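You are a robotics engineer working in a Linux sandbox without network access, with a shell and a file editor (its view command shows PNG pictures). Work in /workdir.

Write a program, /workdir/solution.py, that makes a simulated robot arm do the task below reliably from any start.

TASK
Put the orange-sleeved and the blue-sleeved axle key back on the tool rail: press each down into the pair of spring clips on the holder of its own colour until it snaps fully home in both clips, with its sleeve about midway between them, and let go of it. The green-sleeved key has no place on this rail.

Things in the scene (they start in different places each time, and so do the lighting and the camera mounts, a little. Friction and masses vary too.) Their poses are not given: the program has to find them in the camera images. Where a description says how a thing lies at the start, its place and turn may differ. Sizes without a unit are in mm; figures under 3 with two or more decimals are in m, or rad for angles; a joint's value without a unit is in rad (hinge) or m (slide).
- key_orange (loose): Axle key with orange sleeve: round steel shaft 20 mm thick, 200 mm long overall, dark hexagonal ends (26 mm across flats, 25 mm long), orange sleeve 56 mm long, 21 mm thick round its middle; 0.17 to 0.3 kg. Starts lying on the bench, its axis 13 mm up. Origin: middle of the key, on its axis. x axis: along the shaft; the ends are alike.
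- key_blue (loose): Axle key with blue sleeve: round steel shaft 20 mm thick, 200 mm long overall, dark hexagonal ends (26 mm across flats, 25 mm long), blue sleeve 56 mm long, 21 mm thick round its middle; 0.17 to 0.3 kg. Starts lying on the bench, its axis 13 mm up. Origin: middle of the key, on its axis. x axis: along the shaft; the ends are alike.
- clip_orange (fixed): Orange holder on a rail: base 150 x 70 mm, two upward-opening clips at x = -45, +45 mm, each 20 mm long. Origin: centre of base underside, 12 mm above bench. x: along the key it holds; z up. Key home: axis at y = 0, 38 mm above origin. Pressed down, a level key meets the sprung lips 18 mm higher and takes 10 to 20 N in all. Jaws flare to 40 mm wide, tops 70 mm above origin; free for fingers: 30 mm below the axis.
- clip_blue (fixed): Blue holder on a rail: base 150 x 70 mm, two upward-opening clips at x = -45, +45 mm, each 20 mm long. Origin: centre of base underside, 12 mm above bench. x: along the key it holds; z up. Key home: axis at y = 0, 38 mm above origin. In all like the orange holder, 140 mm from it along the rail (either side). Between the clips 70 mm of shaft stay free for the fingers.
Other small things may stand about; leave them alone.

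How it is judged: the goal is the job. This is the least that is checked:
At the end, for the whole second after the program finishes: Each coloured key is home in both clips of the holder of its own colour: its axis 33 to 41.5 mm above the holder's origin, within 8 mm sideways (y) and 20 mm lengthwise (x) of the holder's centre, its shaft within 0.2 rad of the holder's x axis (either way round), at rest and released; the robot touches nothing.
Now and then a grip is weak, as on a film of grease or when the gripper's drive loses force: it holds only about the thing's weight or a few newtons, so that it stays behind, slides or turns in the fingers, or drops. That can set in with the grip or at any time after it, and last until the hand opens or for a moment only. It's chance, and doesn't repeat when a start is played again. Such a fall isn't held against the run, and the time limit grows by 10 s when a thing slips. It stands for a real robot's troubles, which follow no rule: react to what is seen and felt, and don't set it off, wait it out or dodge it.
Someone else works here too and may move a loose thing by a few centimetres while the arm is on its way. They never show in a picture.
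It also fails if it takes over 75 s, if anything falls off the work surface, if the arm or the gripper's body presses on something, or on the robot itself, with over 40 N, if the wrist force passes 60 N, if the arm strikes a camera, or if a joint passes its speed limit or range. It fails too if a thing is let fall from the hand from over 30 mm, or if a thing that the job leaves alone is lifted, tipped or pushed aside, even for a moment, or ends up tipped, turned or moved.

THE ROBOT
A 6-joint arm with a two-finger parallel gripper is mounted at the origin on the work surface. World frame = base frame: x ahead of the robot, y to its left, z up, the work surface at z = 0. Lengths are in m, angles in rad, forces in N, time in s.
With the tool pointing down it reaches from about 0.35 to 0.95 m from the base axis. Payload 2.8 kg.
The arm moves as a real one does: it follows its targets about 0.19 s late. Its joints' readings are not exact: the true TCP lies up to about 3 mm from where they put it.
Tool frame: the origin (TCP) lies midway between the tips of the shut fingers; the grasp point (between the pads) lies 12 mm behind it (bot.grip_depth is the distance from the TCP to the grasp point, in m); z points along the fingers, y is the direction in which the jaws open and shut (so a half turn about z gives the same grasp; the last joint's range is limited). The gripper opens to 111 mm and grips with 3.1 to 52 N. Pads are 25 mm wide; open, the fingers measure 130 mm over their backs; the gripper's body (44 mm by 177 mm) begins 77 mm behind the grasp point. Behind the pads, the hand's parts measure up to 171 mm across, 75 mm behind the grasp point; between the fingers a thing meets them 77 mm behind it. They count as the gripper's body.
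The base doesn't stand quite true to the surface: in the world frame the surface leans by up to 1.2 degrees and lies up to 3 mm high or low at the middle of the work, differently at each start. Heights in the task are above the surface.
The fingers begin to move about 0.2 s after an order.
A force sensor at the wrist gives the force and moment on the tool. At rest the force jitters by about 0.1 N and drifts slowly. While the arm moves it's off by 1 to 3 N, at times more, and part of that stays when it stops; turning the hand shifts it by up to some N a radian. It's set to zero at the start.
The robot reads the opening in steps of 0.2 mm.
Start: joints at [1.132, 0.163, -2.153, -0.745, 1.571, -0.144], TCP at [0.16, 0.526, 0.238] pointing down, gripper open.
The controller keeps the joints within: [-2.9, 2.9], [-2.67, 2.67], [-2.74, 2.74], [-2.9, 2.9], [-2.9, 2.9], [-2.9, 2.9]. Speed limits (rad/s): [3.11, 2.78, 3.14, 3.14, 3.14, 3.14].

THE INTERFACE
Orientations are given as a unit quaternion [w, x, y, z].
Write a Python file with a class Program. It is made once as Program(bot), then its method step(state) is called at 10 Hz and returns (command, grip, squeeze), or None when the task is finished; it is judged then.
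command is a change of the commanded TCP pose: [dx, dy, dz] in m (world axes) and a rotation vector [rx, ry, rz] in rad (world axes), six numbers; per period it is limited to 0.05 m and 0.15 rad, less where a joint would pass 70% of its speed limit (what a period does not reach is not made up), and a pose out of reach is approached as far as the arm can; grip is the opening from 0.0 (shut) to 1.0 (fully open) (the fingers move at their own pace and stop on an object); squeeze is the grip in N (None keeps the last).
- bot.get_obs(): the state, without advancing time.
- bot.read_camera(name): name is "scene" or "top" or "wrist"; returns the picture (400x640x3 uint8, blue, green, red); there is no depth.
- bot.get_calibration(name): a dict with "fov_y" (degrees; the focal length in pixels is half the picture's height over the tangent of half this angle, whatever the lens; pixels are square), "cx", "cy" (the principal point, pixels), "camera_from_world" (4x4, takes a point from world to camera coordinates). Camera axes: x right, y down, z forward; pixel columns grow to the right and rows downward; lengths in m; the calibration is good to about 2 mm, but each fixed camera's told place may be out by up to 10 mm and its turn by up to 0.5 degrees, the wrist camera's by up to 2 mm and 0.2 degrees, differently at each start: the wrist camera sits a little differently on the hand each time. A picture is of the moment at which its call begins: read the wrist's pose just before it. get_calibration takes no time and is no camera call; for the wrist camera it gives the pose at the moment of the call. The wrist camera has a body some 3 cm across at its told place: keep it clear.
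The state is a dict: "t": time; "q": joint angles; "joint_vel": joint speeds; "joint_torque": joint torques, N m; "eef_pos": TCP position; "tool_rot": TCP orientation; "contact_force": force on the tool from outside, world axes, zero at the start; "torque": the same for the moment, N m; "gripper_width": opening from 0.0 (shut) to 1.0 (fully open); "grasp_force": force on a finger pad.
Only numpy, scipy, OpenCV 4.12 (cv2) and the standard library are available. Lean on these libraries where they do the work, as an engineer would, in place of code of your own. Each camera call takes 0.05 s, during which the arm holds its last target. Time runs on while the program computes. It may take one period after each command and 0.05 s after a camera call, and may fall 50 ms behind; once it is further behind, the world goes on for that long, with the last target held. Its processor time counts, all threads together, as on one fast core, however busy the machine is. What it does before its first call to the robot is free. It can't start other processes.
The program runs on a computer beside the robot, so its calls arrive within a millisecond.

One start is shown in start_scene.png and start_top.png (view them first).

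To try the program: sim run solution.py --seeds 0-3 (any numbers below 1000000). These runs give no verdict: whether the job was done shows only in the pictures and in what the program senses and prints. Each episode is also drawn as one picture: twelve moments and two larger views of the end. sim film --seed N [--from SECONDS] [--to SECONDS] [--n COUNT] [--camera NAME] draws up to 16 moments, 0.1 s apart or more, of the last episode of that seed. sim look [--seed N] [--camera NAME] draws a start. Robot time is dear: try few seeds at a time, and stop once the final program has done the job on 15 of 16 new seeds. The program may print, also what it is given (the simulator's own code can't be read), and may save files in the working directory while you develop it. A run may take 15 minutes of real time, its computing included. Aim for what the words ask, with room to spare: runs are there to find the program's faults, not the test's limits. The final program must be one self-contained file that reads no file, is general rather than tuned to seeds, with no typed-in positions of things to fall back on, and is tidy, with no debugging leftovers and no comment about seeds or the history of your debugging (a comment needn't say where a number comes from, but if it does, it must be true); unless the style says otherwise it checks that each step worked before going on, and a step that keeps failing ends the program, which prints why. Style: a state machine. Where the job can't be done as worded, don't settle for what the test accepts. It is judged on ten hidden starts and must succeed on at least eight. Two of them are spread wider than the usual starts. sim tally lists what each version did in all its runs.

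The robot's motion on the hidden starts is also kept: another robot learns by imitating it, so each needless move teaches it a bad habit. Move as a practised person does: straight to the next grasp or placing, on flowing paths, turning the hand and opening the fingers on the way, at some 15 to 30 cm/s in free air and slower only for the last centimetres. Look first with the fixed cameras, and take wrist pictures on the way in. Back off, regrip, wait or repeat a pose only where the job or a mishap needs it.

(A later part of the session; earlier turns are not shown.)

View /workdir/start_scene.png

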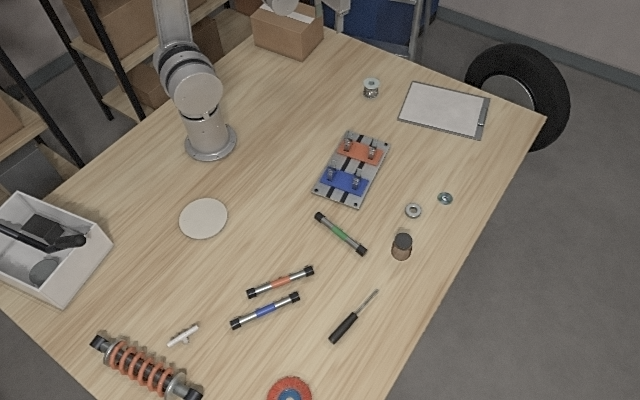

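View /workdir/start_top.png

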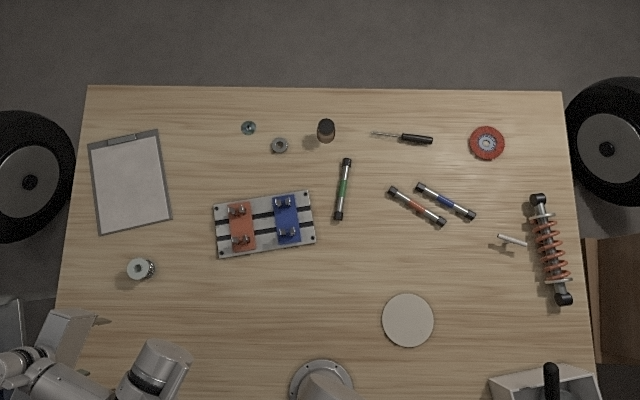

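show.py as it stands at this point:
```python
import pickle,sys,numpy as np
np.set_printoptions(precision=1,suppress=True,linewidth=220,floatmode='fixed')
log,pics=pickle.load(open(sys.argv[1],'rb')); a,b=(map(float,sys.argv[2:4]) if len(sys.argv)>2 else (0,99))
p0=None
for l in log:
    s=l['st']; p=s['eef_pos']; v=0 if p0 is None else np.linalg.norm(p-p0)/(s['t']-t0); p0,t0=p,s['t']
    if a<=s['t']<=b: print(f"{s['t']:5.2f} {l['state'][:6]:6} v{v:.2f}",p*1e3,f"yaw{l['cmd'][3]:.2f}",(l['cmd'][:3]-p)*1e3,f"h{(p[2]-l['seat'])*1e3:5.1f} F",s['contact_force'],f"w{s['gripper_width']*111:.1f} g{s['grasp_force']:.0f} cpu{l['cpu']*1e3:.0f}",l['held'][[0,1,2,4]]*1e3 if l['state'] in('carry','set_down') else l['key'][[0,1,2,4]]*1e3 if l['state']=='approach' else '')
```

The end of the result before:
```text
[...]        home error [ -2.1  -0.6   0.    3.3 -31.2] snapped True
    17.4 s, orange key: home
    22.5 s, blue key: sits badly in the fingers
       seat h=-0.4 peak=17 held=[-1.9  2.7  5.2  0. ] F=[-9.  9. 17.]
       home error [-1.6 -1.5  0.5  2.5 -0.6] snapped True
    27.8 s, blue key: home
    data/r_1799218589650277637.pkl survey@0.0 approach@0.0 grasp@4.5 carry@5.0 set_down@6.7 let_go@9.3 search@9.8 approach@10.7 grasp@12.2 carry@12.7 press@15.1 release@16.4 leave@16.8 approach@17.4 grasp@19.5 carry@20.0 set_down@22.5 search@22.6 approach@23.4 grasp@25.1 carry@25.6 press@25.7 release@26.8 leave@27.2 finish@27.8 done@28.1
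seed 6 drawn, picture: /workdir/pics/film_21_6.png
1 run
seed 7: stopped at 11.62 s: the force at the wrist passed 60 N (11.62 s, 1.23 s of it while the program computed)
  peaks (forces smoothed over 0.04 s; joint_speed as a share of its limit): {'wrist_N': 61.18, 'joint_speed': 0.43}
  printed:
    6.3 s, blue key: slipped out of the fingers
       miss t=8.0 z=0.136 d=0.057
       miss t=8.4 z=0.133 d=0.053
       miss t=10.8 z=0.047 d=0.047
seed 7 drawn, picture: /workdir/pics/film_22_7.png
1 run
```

```bash
cd /workdir; sim film --seed 7 --from 5.8 --to 11.6 --n 16 --camera wrist; python3 show.py data/r_1799218589650277637.pkl 5 10;  python3 show.py data/r_1799218589650277637.pkl 21.5 27; python3 show.py data/r_1799218535836937568.pkl 20 25.5; sim film --seed 5 --from 20.2 --to 26 --n 12 --camera wrist
```

```text
picture: /workdir/pics/part_0_7.png
 5.00 carry  v0.00 [ 479.6 -231.3   10.2] yaw0.42 [-1.5 -0.5  6.6] h 10.2 F [-2.3  0.7  5.3] w19.2 g40 cpu0 [-15.6   0.0   5.6   0.0]
 5.10 carry  v0.00 [ 479.6 -231.3   10.1] yaw0.42 [-1.5 -0.5 24.6] h 10.1 F [-3.0  1.2  7.2] w19.2 g40 cpu0 [-15.6   0.0   5.6   0.0]
 5.20 carry  v0.01 [ 479.3 -231.1   11.0] yaw0.42 [-1.3 -0.7 45.7] h 11.0 F [-0.8 -0.2 -3.6] w19.2 g40 cpu0 [-15.6   0.0   5.6   0.0]
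 5.30 carry  v0.09 [ 479.9 -231.5   20.2] yaw0.42 [-1.8 -0.3 58.5] h 20.2 F [ 0.2  0.4 -4.8] w19.2 g40 cpu0 [-15.6   0.0   5.6   0.0]
 5.40 carry  v0.19 [ 481.9 -232.9   39.5] yaw0.41 [-4.7  9.5 61.2] h 39.5 F [ 1.4 -1.4 -3.2] w19.2 g40 cpu0 [-15.6   0.0   5.6   0.0]
 5.50 carry  v0.23 [ 482.9 -233.6   62.1] yaw0.38 [-7.5 26.4 56.8] h 62.1 F [ 1.5 -0.7 -0.5] w19.2 g40 cpu0 [-15.6   0.0   5.6   0.0]
 5.60 carry  v0.23 [ 481.9 -232.6   84.8] yaw0.35 [-8.8 48.1 46.7] h 84.8 F [-0.2 -1.7 -1.1] w19.2 g40 cpu1 [-15.6   0.0   5.6   0.0]
 5.70 carry  v0.23 [ 480.5 -224.4  106.1] yaw0.31 [-10.2  66.5  30.0] h106.1 F [-0.9 -0.1 -0.9] w19.9 g3 cpu25 [-15.9   0.4   4.8  24.2]
 5.85 carry  v0.22 [ 479.2 -200.8  130.0] yaw0.26 [-11.7  70.2   5.0] h130.0 F [-1.0 -1.2 -1.2] w19.9 g3 cpu0 [-15.9   0.4   4.8  24.2]
 5.95 carry  v0.20 [ 477.5 -182.1  136.7] yaw0.22 [-12.8  78.8  -1.7] h136.7 F [ 0.4  0.2 -0.4] w19.9 g3 cpu0 [-15.9   0.4   4.8  24.2]
 6.05 carry  v0.25 [ 474.3 -157.5  137.8] yaw0.18 [-12.5  81.4  -2.8] h137.8 F [-0.1 -0.9 -0.4] w19.9 g3 cpu0 [-15.9   0.4   4.8  24.2]
 6.15 carry  v0.28 [ 470.1 -130.1  136.0] yaw0.14 [-11.2  81.2  -1.0] h136.0 F [-0.8 -0.1 -2.9] w19.9 g3 cpu0 [-15.9   0.4   4.8  24.2]
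 6.25 carry  v0.27 [ 467.7 -102.9  135.9] yaw0.09 [-11.6  81.4  -0.9] h135.9 F [-0.5  0.4  0.6] w19.9 g3 cpu0 [-15.9   0.4   4.8  24.2]
 6.35 carry  v0.27 [465.2 -75.6 136.0] yaw0.05 [-11.9  81.0  -1.0] h136.0 F [-1.0  1.2 -1.1] w19.9 g3 cpu35 [-16.0   0.2   4.4  31.0]
 6.50 carry  v0.25 [461.7 -38.6 136.1] yaw0.02 [-10.6  65.8  -6.1] h136.1 F [-0.5  0.4 -2.4] w19.5 g28 cpu0 [-16.0   0.2   4.4  31.0]
 6.60 carry  v0.21 [459.9 -17.7 136.2] yaw-0.01 [-10.6  61.4 -11.8] h136.2 F [-0.4 -3.0 -3.6] w18.8 g40 cpu0 [-16.0   0.2   4.4  31.0]
 6.70 set_do v0.22 [458.8   4.4 136.4] yaw-0.02 [-10.3  48.6 -13.2] h136.4 F [-0.5  1.2 -3.4] w18.8 g40 cpu43 [-17.5  -0.1   1.7 -25.3]
 6.85 set_do v0.18 [456.8  30.8 132.5] yaw-0.03 [-8.5 24.4 -5.5] h132.5 F [-0.0  0.7 -1.4] w18.8 g40 cpu0 [-17.5  -0.1   1.7 -25.3]
 6.95 set_do v0.11 [455.0  41.1 129.1] yaw-0.02 [-6.0  8.5  5.0] h129.1 F [-0.0  0.6 -1.2] w18.8 g40 cpu0 [-17.5  -0.1   1.7 -25.3]
 7.05 set_do v0.07 [453.9  47.7 128.4] yaw0.00 [ -3.2 -12.2  13.3] h128.4 F [-0.7  0.9 -2.1] w18.8 g40 cpu0 [-17.5  -0.1   1.7 -25.3]
 7.15 set_do v0.03 [451.9  49.3 130.0] yaw0.04 [  1.1 -34.5  13.8] h130.0 F [ 0.1 -0.3 -2.5] w18.8 g40 cpu1 [-17.5  -0.1   1.7 -25.3]
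 7.25 set_do v0.07 [449.5  45.7 135.3] yaw0.08 [  6.7 -57.6   4.3] h135.3 F [-0.6  1.0 -3.5] w18.8 g40 cpu0 [-17.5  -0.1   1.7 -25.3]
 7.35 set_do v0.15 [450.6  32.0 141.7] yaw0.12 [  8.6 -71.1  -4.1] h141.7 F [-0.9  1.1 -0.2] w18.8 g40 cpu2 [-17.5  -0.1   1.7 -25.3]
 7.45 set_do v0.22 [454.5  10.8 144.4] yaw0.16 [  7.9 -77.1  -6.8] h144.4 F [-0.1  0.7 -0.4] w18.8 g40 cpu0 [-17.5  -0.1   1.7 -25.3]
 7.55 set_do v0.25 [457.6 -14.2 144.0] yaw0.21 [  7.9 -79.4  -6.4] h144.0 F [-1.3 -1.1 -3.4] w18.8 g40 cpu0 [-17.5  -0.1   1.7 -25.3]
 7.65 set_do v0.27 [461.1 -40.8 142.8] yaw0.25 [  7.5 -80.0  -5.3] h142.8 F [ 0.5  0.3 -3.1] w18.8 g40 cpu0 [-17.5  -0.1   1.7 -25.3]
 7.75 set_do v0.27 [464.3 -67.8 142.1] yaw0.29 [  7.5 -80.2  -4.6] h142.1 F [ 0.6 -0.6 -2.0] w18.8 g40 cpu0 [-17.5  -0.1   1.7 -25.3]
 7.85 set_do v0.27 [467.7 -94.8 142.2] yaw0.34 [  7.1 -79.8  -4.7] h142.2 F [-0.2 -0.3 -0.8] w18.8 g40 cpu2 [-17.5  -0.1   1.7 -25.3]
 7.95 set_do v0.27 [ 471.0 -122.0  142.4] yaw0.37 [  6.3 -74.4 -12.1] h142.4 F [ 0.0 -1.1 -2.2] w18.8 g40 cpu0 [-17.5  -0.1   1.7 -25.3]
 8.05 set_do v0.27 [ 474.4 -148.9  142.5] yaw0.40 [  4.8 -63.8 -21.4] h142.5 F [ 0.5 -1.0 -3.5] w18.8 g40 cpu0 [-17.5  -0.1   1.7 -25.3]
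 8.15 set_do v0.25 [ 477.5 -173.6  140.3] yaw0.41 [  3.0 -50.3 -30.4] h140.3 F [-0.4 -0.5  0.0] w18.8 g40 cpu0 [-17.5  -0.1   1.7 -25.3]
 8.25 set_do v0.21 [ 477.9 -192.8  131.6] yaw0.42 [  3.3 -37.1 -34.5] h131.6 F [ 1.1  0.1 -5.0] w18.8 g40 cpu0 [-17.5  -0.1   1.7 -25.3]
 8.35 set_do v0.18 [ 479.3 -208.0  121.8] yaw0.42 [  1.9 -22.3 -41.7] h121.8 F [-0.1 -1.7 -0.6] w18.8 g40 cpu0 [-17.5  -0.1   1.7 -25.3]
 8.45 set_do v0.15 [ 480.5 -218.3  110.3] yaw0.42 [  0.7 -12.0 -47.2] h110.3 F [-0.5 -0.0 -1.9] w18.8 g40 cpu0 [-17.5  -0.1   1.7 -25.3]
 8.55 set_do v0.15 [ 481.4 -223.6   96.7] yaw0.42 [ -0.2  -6.7 -49.0] h 96.7 F [-0.4 -0.5 -0.5] w18.8 g40 cpu0 [-17.5  -0.1   1.7 -25.3]
 8.65 set_do v0.16 [ 481.7 -225.5   80.6] yaw0.42 [ -0.5  -4.9 -45.8] h 80.6 F [ 0.5 -0.6 -0.5] w18.8 g40 cpu0 [-17.5  -0.1   1.7 -25.3]
 8.75 set_do v0.17 [ 481.5 -225.8   63.9] yaw0.42 [ -0.2  -4.6 -35.2] h 63.9 F [-0.5 -0.3 -1.1] w18.8 g40 cpu0 [-17.5  -0.1   1.7 -25.3]
 8.85 set_do v0.15 [ 481.0 -225.6   48.8] yaw0.42 [  0.2  -4.8 -26.1] h 48.8 F [-0.5 -0.6 -1.5] w18.8 g40 cpu0 [-17.5  -0.1   1.7 -25.3]
 8.95 set_do v0.11 [ 480.6 -225.4   37.4] yaw0.42 [  0.7  -5.0 -20.7] h 37.4 F [-1.3  0.9 -2.6] w18.8 g40 cpu0 [-17.5  -0.1   1.7 -25.3]
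 9.05 set_do v0.07 [ 481.7 -226.6   30.9] yaw0.42 [ -0.5  -3.7 -19.7] h 30.9 F [ 0.1 -0.6 -1.8] w18.8 g40 cpu1 [-17.5  -0.1   1.7 -25.3]
 9.15 set_do v0.06 [ 482.8 -228.2   25.2] yaw0.42 [ -1.6  -2.1 -17.1] h 25.2 F [-0.2  0.8  1.2] w18.8 g40 cpu0 [-17.5  -0.1   1.7 -25.3]
 9.25 set_do v0.06 [ 483.2 -229.2   19.1] yaw0.42 [ -2.0  -1.2 -11.4] h 19.1 F [ 1.1 -0.3  3.0] w18.8 g40 cpu0 [-17.5  -0.1   1.7 -25.3]
 9.35 let_go v0.06 [ 482.8 -229.4   13.6] yaw0.42 [-1.5 -1.0  0.0] h 13.6 F [-4.4  4.6 24.3] w18.8 g40 cpu0 
 9.45 let_go v0.02 [ 484.4 -230.8   13.4] yaw0.42 [-3.1  0.5  0.2] h 13.4 F [-12.1   5.7  42.6] w18.8 g40 cpu0 
 9.55 let_go v0.00 [ 484.4 -230.8   13.5] yaw0.42 [-3.1  0.5  0.1] h 13.5 F [-7.8  3.9 24.6] w18.8 g40 cpu0 
 9.65 let_go v0.01 [ 483.5 -230.2   12.8] yaw0.42 [-2.3 -0.2  0.8] h 12.8 F [ 0.2 -0.0 -0.1] w26.5 g0 cpu0 
 9.75 let_go v0.00 [ 483.2 -230.0   13.1] yaw0.42 [-1.9 -0.3  0.5] h 13.1 F [-0.3 -0.6 -0.2] w38.2 g0 cpu0 
 9.85 search v0.01 [ 483.4 -230.1   14.3] yaw0.42 [-2.2 -0.2  8.3] h 14.3 F [-0.3 -0.0 -0.1] w46.6 g0 cpu0 
 9.95 search v0.01 [ 483.6 -230.2   15.3] yaw0.42 [-2.3 -0.1 25.3] h 15.3 F [-0.4 -0.3 -0.7] w47.8 g0 cpu0 
21.60 carry  v0.24 [531.2 129.7 136.9] yaw-0.13 [-54.8  44.0  -4.7] h 89.6 F [ 0.0 -2.8 -2.1] w19.2 g40 cpu2 [-0.7  0.1  5.7 67.5]
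21.70 carry  v0.21 [515.3 143.1 136.8] yaw-0.10 [-53.7  42.7  -9.5] h 89.5 F [-0.3  2.1 -1.6] w19.2 g40 cpu0 [-0.7  0.1  5.7 67.5]
21.80 carry  v0.23 [497.3 158.1 135.5] yaw-0.08 [-47.1  35.8 -13.2] h 88.2 F [ 1.2  2.3 -1.3] w19.2 g40 cpu48 [-0.6  0.4  5.9 76.7]
21.95 carry  v0.20 [474.6 177.1 131.3] yaw-0.06 [-31.6  21.8 -15.9] h 84.0 F [ 0.5  3.0 -1.5] w19.2 g40 cpu1 [-0.6  0.4  5.9 76.7]
22.05 carry  v0.15 [463.4 186.2 128.8] yaw-0.06 [-23.1  14.6 -27.1] h 81.5 F [-0.2 -0.8 -2.6] w19.2 g40 cpu1 [-0.6  0.4  5.9 76.7]
22.15 carry  v0.12 [454.7 193.9 126.1] yaw-0.05 [-13.9   7.1 -35.6] h 78.8 F [-0.6 -1.9 -1.3] w19.2 g40 cpu50 [-0.5  0.2  6.0 80.5]
22.30 carry  v0.11 [447.2 199.7 113.0] yaw-0.05 [ -6.3   1.4 -31.2] h 65.7 F [-1.7  0.2 -2.5] w19.2 g40 cpu1 [-0.5  0.2  6.0 80.5]
22.40 carry  v0.09 [445.7 200.8 103.7] yaw-0.05 [ -4.9   0.3 -28.2] h 56.5 F [-0.2  0.1 -3.4] w19.2 g40 cpu1 [-0.5  0.2  6.0 80.5]
22.50 set_do v0.09 [445.7 201.2  94.6] yaw-0.05 [ -4.9  -0.2 -16.3] h 47.4 F [ 0.2 -0.3 -0.4] w27.0 g0 cpu44 [  1.9   2.7   4.6 382.0]
22.65 search v0.08 [444.2 201.1  82.6] yaw-0.05 [-3.4 -0.0  7.5] h 35.3 F [-0.5  1.0 -0.7] w42.4 g0 cpu0 
22.75 search v0.03 [442.8 201.2  79.8] yaw-0.05 [-1.9 -0.1 29.9] h 32.5 F [0.2 0.1 0.0] w44.2 g0 cpu0 
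22.85 search v0.03 [441.7 201.3  82.9] yaw-0.05 [-0.9 -0.2 41.0] h 35.6 F [ 0.3  0.0 -1.5] w36.7 g0 cpu1 
22.95 search v0.11 [439.1 200.7  93.5] yaw-0.05 [ 1.7  0.4 39.0] h 46.2 F [-0.2  0.6 -2.1] w44.2 g0 cpu0 
23.05 search v0.17 [438.7 200.7 110.1] yaw-0.05 [ 2.1  0.4 24.9] h 62.8 F [-1.3 -0.3  0.7] w47.5 g0 cpu0 
23.15 search v0.15 [440.1 201.1 124.7] yaw-0.05 [ 0.7 -0.0 10.3] h 77.4 F [-1.3 -0.8 -0.4] w48.0 g0 cpu0 
23.25 search v0.08 [440.4 201.2 132.6] yaw-0.05 [ 0.4 -0.1  2.4] h 85.3 F [-0.1 -0.4  0.2] w48.0 g0 cpu0 
23.35 approa v0.02 [440.7 201.3 134.7] yaw-0.05 [ 2.6 -1.2  8.9] h 87.4 F [-0.4 -0.4  0.2] w48.0 g0 cpu431 [444.2 202.5  72.8 -13.3]
23.76 approa v0.00 [441.6 201.7 136.0] yaw-0.05 [ 3.6 -2.3  7.2] h 88.7 F [-0.2 -0.7 -0.2] w48.0 g0 cpu363 [444.2 202.6  72.8  -9.9]
24.07 approa v0.03 [444.4 202.5 146.4] yaw-0.05 [  1.1  -3.2 -12.4] h 99.1 F [ 0.1 -0.3  0.8] w48.0 g0 cpu87 [444.3 202.6  73.1  -8.9]
24.22 approa v0.01 [445.2 202.7 146.7] yaw-0.05 [ -1.0  -2.8 -29.7] h 99.4 F [ 0.1 -0.5  0.8] w48.0 g0 cpu0 [444.3 202.6  73.1  -8.9]
24.32 approa v0.03 [446.7 202.6 144.2] yaw-0.05 [ -2.5  -2.7 -42.1] h 96.9 F [-0.3 -0.1  1.2] w48.0 g0 cpu0 [444.3 202.6  73.1  -8.9]
24.42 approa v0.09 [451.0 203.4 136.4] yaw-0.08 [ -7.2  -5.7 -46.7] h 89.1 F [-0.2  0.1  0.7] w48.0 g0 cpu48 [444.0 200.2  73.1  -9.5]
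24.57 approa v0.16 [448.9 202.8 113.0] yaw-0.08 [ -5.1  -5.3 -33.3] h 65.7 F [ 0.2 -0.4  0.5] w48.0 g0 cpu0 [444.0 200.2  73.1  -9.5]
24.67 approa v0.10 [448.7 202.2 102.6] yaw-0.08 [ -4.9  -4.7 -30.2] h 55.3 F [-0.6  1.3 -0.2] w48.0 g0 cpu0 [444.0 200.2  73.1  -9.5]
24.77 approa v0.10 [448.9 201.4  92.8] yaw-0.08 [ -5.1  -3.8 -25.3] h 45.5 F [-1.5 -0.9  0.1] w48.0 g0 cpu0 [444.0 200.2  73.1  -9.5]
24.87 approa v0.10 [448.6 200.9  83.2] yaw-0.08 [ -4.8  -3.3 -18.1] h 35.9 F [ 0.1 -0.1 -0.7] w48.0 g0 cpu0 [444.0 200.2  73.1  -9.5]
24.97 approa v0.08 [447.9 200.4  75.7] yaw-0.08 [ -4.1  -2.9 -10.7] h 28.4 F [ 1.0 -0.7 -0.1] w48.0 g0 cpu1 [444.0 200.2  73.1  -9.5]
25.07 grasp  v0.06 [446.5 199.4  70.4] yaw-0.08 [-2.8 -1.9 -5.3] h 23.1 F [0.4 0.5 0.0] w48.0 g0 cpu1 
25.17 grasp  v0.03 [445.8 198.8  68.0] yaw-0.08 [-2.0 -1.3 -2.9] h 20.7 F [ 0.4  0.5 -0.0] w48.0 g0 cpu0 
25.27 grasp  v0.00 [445.8 198.6  67.8] yaw-0.08 [-2.0 -1.1 -2.7] h 20.5 F [ 0.2 -0.3  0.5] w48.0 g0 cpu0 
25.37 grasp  v0.00 [445.8 198.5  67.9] yaw-0.08 [-2.1 -0.9 -2.9] h 20.6 F [0.1 0.1 0.7] w40.5 g0 cpu0 
25.47 grasp  v0.00 [445.6 198.3  67.6] yaw-0.08 [0.0 0.0 0.0] h 20.4 F [0.3 0.1 0.6] w28.7 g0 cpu0 
25.57 carry  v0.01 [445.9 199.0  67.9] yaw-0.06 [-3.1 -0.7  4.7] h 20.6 F [0.1 9.9 4.4] w19.2 g40 cpu1 [-1.9  2.7  5.2  0.0]
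25.67 press  v0.00 [445.9 199.0  67.9] yaw-0.06 [-3.2 -0.7  1.5] h 18.5 F [-0.3  9.7  4.6] w19.2 g40 cpu0 
25.77 press  v0.01 [445.1 198.8  67.9] yaw-0.06 [-2.4 -0.5 -1.7] h 18.5 F [3.3 9.1 3.6] w19.2 g40 cpu0 
25.87 press  v0.01 [444.0 198.5  67.9] yaw-0.06 [-1.3 -0.2 -4.9] h 18.5 F [2.9 9.8 7.5] w19.2 g40 cpu0 
25.97 press  v0.00 [443.9 198.4  68.1] yaw-0.06 [-1.2 -0.1 -8.3] h 18.7 F [0.1 9.1 3.0] w19.2 g40 cpu0 
26.07 press  v0.01 [444.7 198.9  67.2] yaw-0.06 [ -2.0  -0.6 -10.6] h 17.8 F [-0.7 11.0 11.6] w19.2 g40 cpu1 
26.17 press  v0.03 [444.9 199.1  64.3] yaw-0.06 [ -2.1  -0.9 -10.9] h 14.9 F [ 1.6 12.4  8.5] w19.2 g40 cpu0 
26.27 press  v0.04 [444.1 198.9  60.3] yaw-0.06 [-1.4 -0.6 -8.3] h 10.8 F [1.9 8.0 5.4] w19.2 g40 cpu1 
26.37 press  v0.04 [443.4 198.6  56.3] yaw-0.06 [-0.6 -0.4 -5.7] h  6.9 F [ 1.3 10.5 -1.9] w19.2 g40 cpu0 
26.47 press  v0.03 [442.6 198.5  53.0] yaw-0.06 [ 0.1 -0.2 -3.8] h  3.6 F [ 0.9 13.1 -4.6] w19.2 g40 cpu0 
26.57 press  v0.02 [442.1 198.4  50.8] yaw-0.06 [ 0.6 -0.1 -3.0] h  1.4 F [ 1.1 11.6 -6.4] w19.2 g40 cpu0 
26.67 press  v0.02 [442.0 198.3  49.2] yaw-0.06 [ 0.8 -0.1 -2.8] h -0.2 F [ 0.1 10.5 -6.4] w19.2 g40 cpu0 
26.77 releas v0.01 [442.9 198.6  49.0] yaw-0.06 [-0.2 -0.3  0.0] h -0.4 F [-8.7  8.7 17.4] w19.2 g40 cpu0 
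26.87 releas v0.01 [443.7 198.8  48.9] yaw-0.06 [-0.9 -0.5  0.1] h -0.5 F [-12.1   7.4  29.9] w19.2 g40 cpu0 
26.97 releas v0.00 [443.8 198.8  48.9] yaw-0.06 [-1.0 -0.5  0.1] h -0.5 F [-11.8   7.7  29.8] w19.2 g40 cpu0 
20.02 carry  v0.29 [531.8 137.6 138.8] yaw-0.09 [-2.3 85.3 -3.8] h 98.2 F [ 0.7 -1.3 -1.0] w19.2 g40 cpu29 [-0.5  0.4  7.6 39.9]
20.17 carry  v0.26 [531.8 176.9 138.4] yaw-0.09 [-2.2 75.0 -3.4] h 97.8 F [ 0.7 -1.4 -2.9] w19.2 g40 cpu0 [-0.5  0.4  7.6 39.9]
20.27 carry  v0.23 [532.0 199.4 138.6] yaw-0.09 [-2.3 81.5 -3.6] h 97.9 F [ 0.7 -1.3 -2.1] w19.2 g40 cpu0 [-0.5  0.4  7.6 39.9]
20.37 carry  v0.26 [532.7 225.7 139.1] yaw-0.09 [-3.0 84.2 -4.1] h 98.5 F [ 1.2 -0.6 -1.5] w19.2 g40 cpu0 [-0.5  0.4  7.6 39.9]
20.47 carry  v0.28 [533.1 253.9 139.1] yaw-0.09 [-3.2 79.7 -8.0] h 98.5 F [ 0.3  0.8 -1.3] w19.2 g40 cpu45 [-0.6  0.5  7.6 36.4]
20.62 carry  v0.26 [533.0 292.9 138.6] yaw-0.09 [ -3.1  58.9 -12.7] h 98.0 F [ 0.3  0.5 -0.7] w21.9 g0 cpu0 [-0.6  0.5  7.6 36.4]
20.72 carry  v0.20 [533.5 313.2 137.7] yaw-0.09 [ -3.6  51.4 -17.9] h 97.1 F [-0.2 -2.8 -0.7] w32.7 g0 cpu0 [-0.6  0.5  7.6 36.4]
20.82 search v0.20 [533.9 333.1 134.5] yaw-0.09 [ -3.9  38.8 -13.7] h 93.9 F [-0.7 -2.0 -2.3] w42.4 g0 cpu0 
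20.92 search v0.19 [532.6 350.4 127.6] yaw-0.09 [-2.6 23.0  1.3] h 87.0 F [ 0.7 -0.6  1.0] w44.2 g0 cpu0 
21.02 search v0.14 [530.5 362.5 121.6] yaw-0.09 [-0.5 10.9 13.2] h 81.0 F [0.2 0.0 0.9] w44.4 g0 cpu0 
21.12 search v0.07 [529.4 369.1 122.0] yaw-0.09 [ 0.6  4.3 13.0] h 81.4 F [0.9 0.5 0.0] w47.5 g0 cpu0 
21.22 search v0.04 [529.0 371.5 125.6] yaw-0.09 [1.0 1.9 9.4] h 85.0 F [ 1.5 -0.7  0.3] w48.0 g0 cpu0 
21.32 search v0.07 [530.1 372.8 132.0] yaw-0.09 [-0.1  0.6  3.0] h 91.4 F [2.5 0.9 0.9] w48.0 g0 cpu0 
21.42 search v0.03 [530.6 373.4 135.3] yaw-0.09 [-0.6  0.0 -0.3] h 94.7 F [0.5 0.1 0.4] w48.0 g0 cpu0 
21.52 search v0.00 [530.3 373.4 135.5] yaw-0.09 [-0.4 -0.0 -0.5] h 94.9 F [ 0.7 -0.4 -0.1] w48.0 g0 cpu0 
21.62 approa v0.00 [530.1 373.5 135.3] yaw-0.08 [ 1.1 -8.5 -0.8] h 94.7 F [ 0.4 -0.3 -0.1] w48.0 g0 cpu657 [541.2 300.4  25.6  27.4]
22.16 approa v0.00 [530.0 373.7 135.3] yaw-0.06 [ -3.4 -23.4  -1.8] h 94.7 F [ 0.7 -0.1 -0.1] w48.0 g0 cpu352 [541.2 301.2  24.4 -66.4]
22.52 approa v0.02 [530.7 367.3 135.6] yaw-0.02 [ -1.3 -35.3  -6.0] h 95.0 F [ 0.4 -0.4 -0.1] w48.0 g0 cpu123 [541.1 301.1  25.0  22.8]
22.73 approa v0.07 [527.5 353.0 134.2] yaw0.01 [  7.5 -36.1 -10.4] h 93.6 F [0.3 1.1 0.9] w40.5 g0 cpu0 [541.1 301.1  25.0  22.8]
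22.82 approa v0.10 [528.9 343.3 133.4] yaw0.03 [ 10.0 -36.7 -16.6] h 92.8 F [-0.5  0.2  0.3] w33.2 g0 cpu143 [541.1 301.1  25.0  22.8]
23.05 approa v0.11 [535.9 320.0 129.7] yaw0.04 [  5.0 -19.0 -20.7] h 89.0 F [ 0.6 -0.2 -0.3] w32.1 g0 cpu1 [541.1 301.1  25.0  22.8]
23.15 approa v0.07 [538.6 314.3 127.1] yaw0.06 [  2.9 -14.5 -33.6] h 86.5 F [-0.8  0.4  0.1] w32.1 g0 cpu163 [541.2 301.1  25.2  16.7]
23.38 approa v0.09 [540.5 302.1 109.5] yaw0.06 [  0.7  -1.5 -33.0] h 68.8 F [ 0.2 -0.8  0.3] w32.1 g0 cpu2 [541.2 301.1  25.2  16.7]
23.48 approa v0.05 [542.5 301.7 104.4] yaw0.06 [ -1.5  -0.7 -44.0] h 63.8 F [0.1 0.4 1.2] w32.1 g0 cpu177 [541.0 301.5  25.0  18.1]
23.68 approa v0.13 [540.6 300.6  78.6] yaw0.06 [  0.4   0.4 -31.8] h 38.0 F [-1.5 -0.6 -2.0] w32.1 g0 cpu0 [541.0 301.5  25.0  18.1]
23.78 approa v0.08 [541.9 301.1  70.8] yaw0.06 [ -0.8  -0.1 -35.0] h 30.2 F [-0.6  0.2 -1.1] w32.1 g0 cpu165 [541.0 301.5  25.0  18.1]
23.98 approa v0.11 [540.3 300.5  48.5] yaw0.06 [  0.7   0.5 -21.2] h  7.9 F [-0.5 -0.9 -0.3] w32.1 g0 cpu0 [541.0 301.5  25.0  18.1]
24.08 approa v0.06 [540.7 300.7  42.6] yaw0.06 [  0.3   0.3 -21.4] h  2.0 F [-0.1 -1.0  0.2] w32.1 g0 cpu2 [541.0 301.5  25.0  18.1]
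24.18 approa v0.08 [540.2 300.4  34.6] yaw0.06 [  0.9   0.6 -16.9] h -6.0 F [ 0.3 -0.7  0.7] w32.1 g0 cpu0 [541.0 301.5  25.0  18.1]
24.28 approa v0.09 [538.5 299.8  25.4] yaw0.06 [ 2.5  1.2 -8.4] h-15.2 F [0.1 0.4 0.2] w32.1 g0 cpu1 [541.0 301.5  25.0  18.1]
24.38 grasp  v0.06 [538.3 299.7  19.3] yaw0.06 [ 2.7  1.3 -2.3] h-21.3 F [ 0.2 -0.8 -0.1] w32.1 g0 cpu0 
24.48 grasp  v0.02 [539.5 300.2  17.3] yaw0.06 [ 1.5  0.8 -0.4] h-23.3 F [ 0.2 -0.4 -0.5] w32.1 g0 cpu0 
24.58 grasp  v0.01 [540.6 300.6  17.5] yaw0.06 [ 0.4  0.4 -0.6] h-23.1 F [ 0.2 -0.4 -0.3] w32.1 g0 cpu0 
24.68 grasp  v0.01 [541.3 300.9  18.0] yaw0.06 [-0.3  0.1 -1.1] h-22.6 F [ 0.6 -0.2 -0.4] w24.3 g0 cpu0 
24.78 carry  v0.00 [541.4 300.9  18.1] yaw0.06 [-0.4  0.1  7.8] h-22.5 F [ 0.1 -0.3 -1.1] w19.2 g40 cpu0 [-0.4  0.5  6.8  0.0]
24.88 carry  v0.00 [541.4 300.9  18.1] yaw0.06 [-0.4  0.1 25.9] h-22.5 F [ 0.4 -0.6 -1.1] w19.2 g40 cpu1 [-0.4  0.5  6.8  0.0]
24.98 carry  v0.01 [541.4 300.9  19.0] yaw0.06 [-0.3  0.1 47.0] h-21.6 F [ 0.5 -0.0 -2.1] w19.2 g40 cpu0 [-0.4  0.5  6.8  0.0]
25.08 carry  v0.09 [541.2 300.8  28.0] yaw0.06 [-0.2  0.2 60.0] h-12.6 F [ 1.0 -0.3 -3.6] w19.2 g40 cpu0 [-0.4  0.5  6.8  0.0]
25.18 carry  v0.20 [543.7 301.8  48.2] yaw0.04 [-4.0  7.2 60.7] h  7.6 F [ 2.3 -1.7 -1.5] w19.2 g40 cpu0 [-0.4  0.5  6.8  0.0]
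25.28 carry  v0.23 [545.0 302.3  71.0] yaw0.01 [-7.8 22.1 55.0] h 30.3 F [ 0.6 -0.5 -2.4] w19.2 g40 cpu47 [-0.5  0.4  7.5 47.3]
25.43 carry  v0.19 [543.2 304.5  99.7] yaw-0.03 [-8.9 37.5 34.6] h 59.1 F [ 0.9 -0.9 -1.3] w19.2 g40 cpu0 [-0.5  0.4  7.5 47.3]
picture: /workdir/pics/part_1_5.png
```

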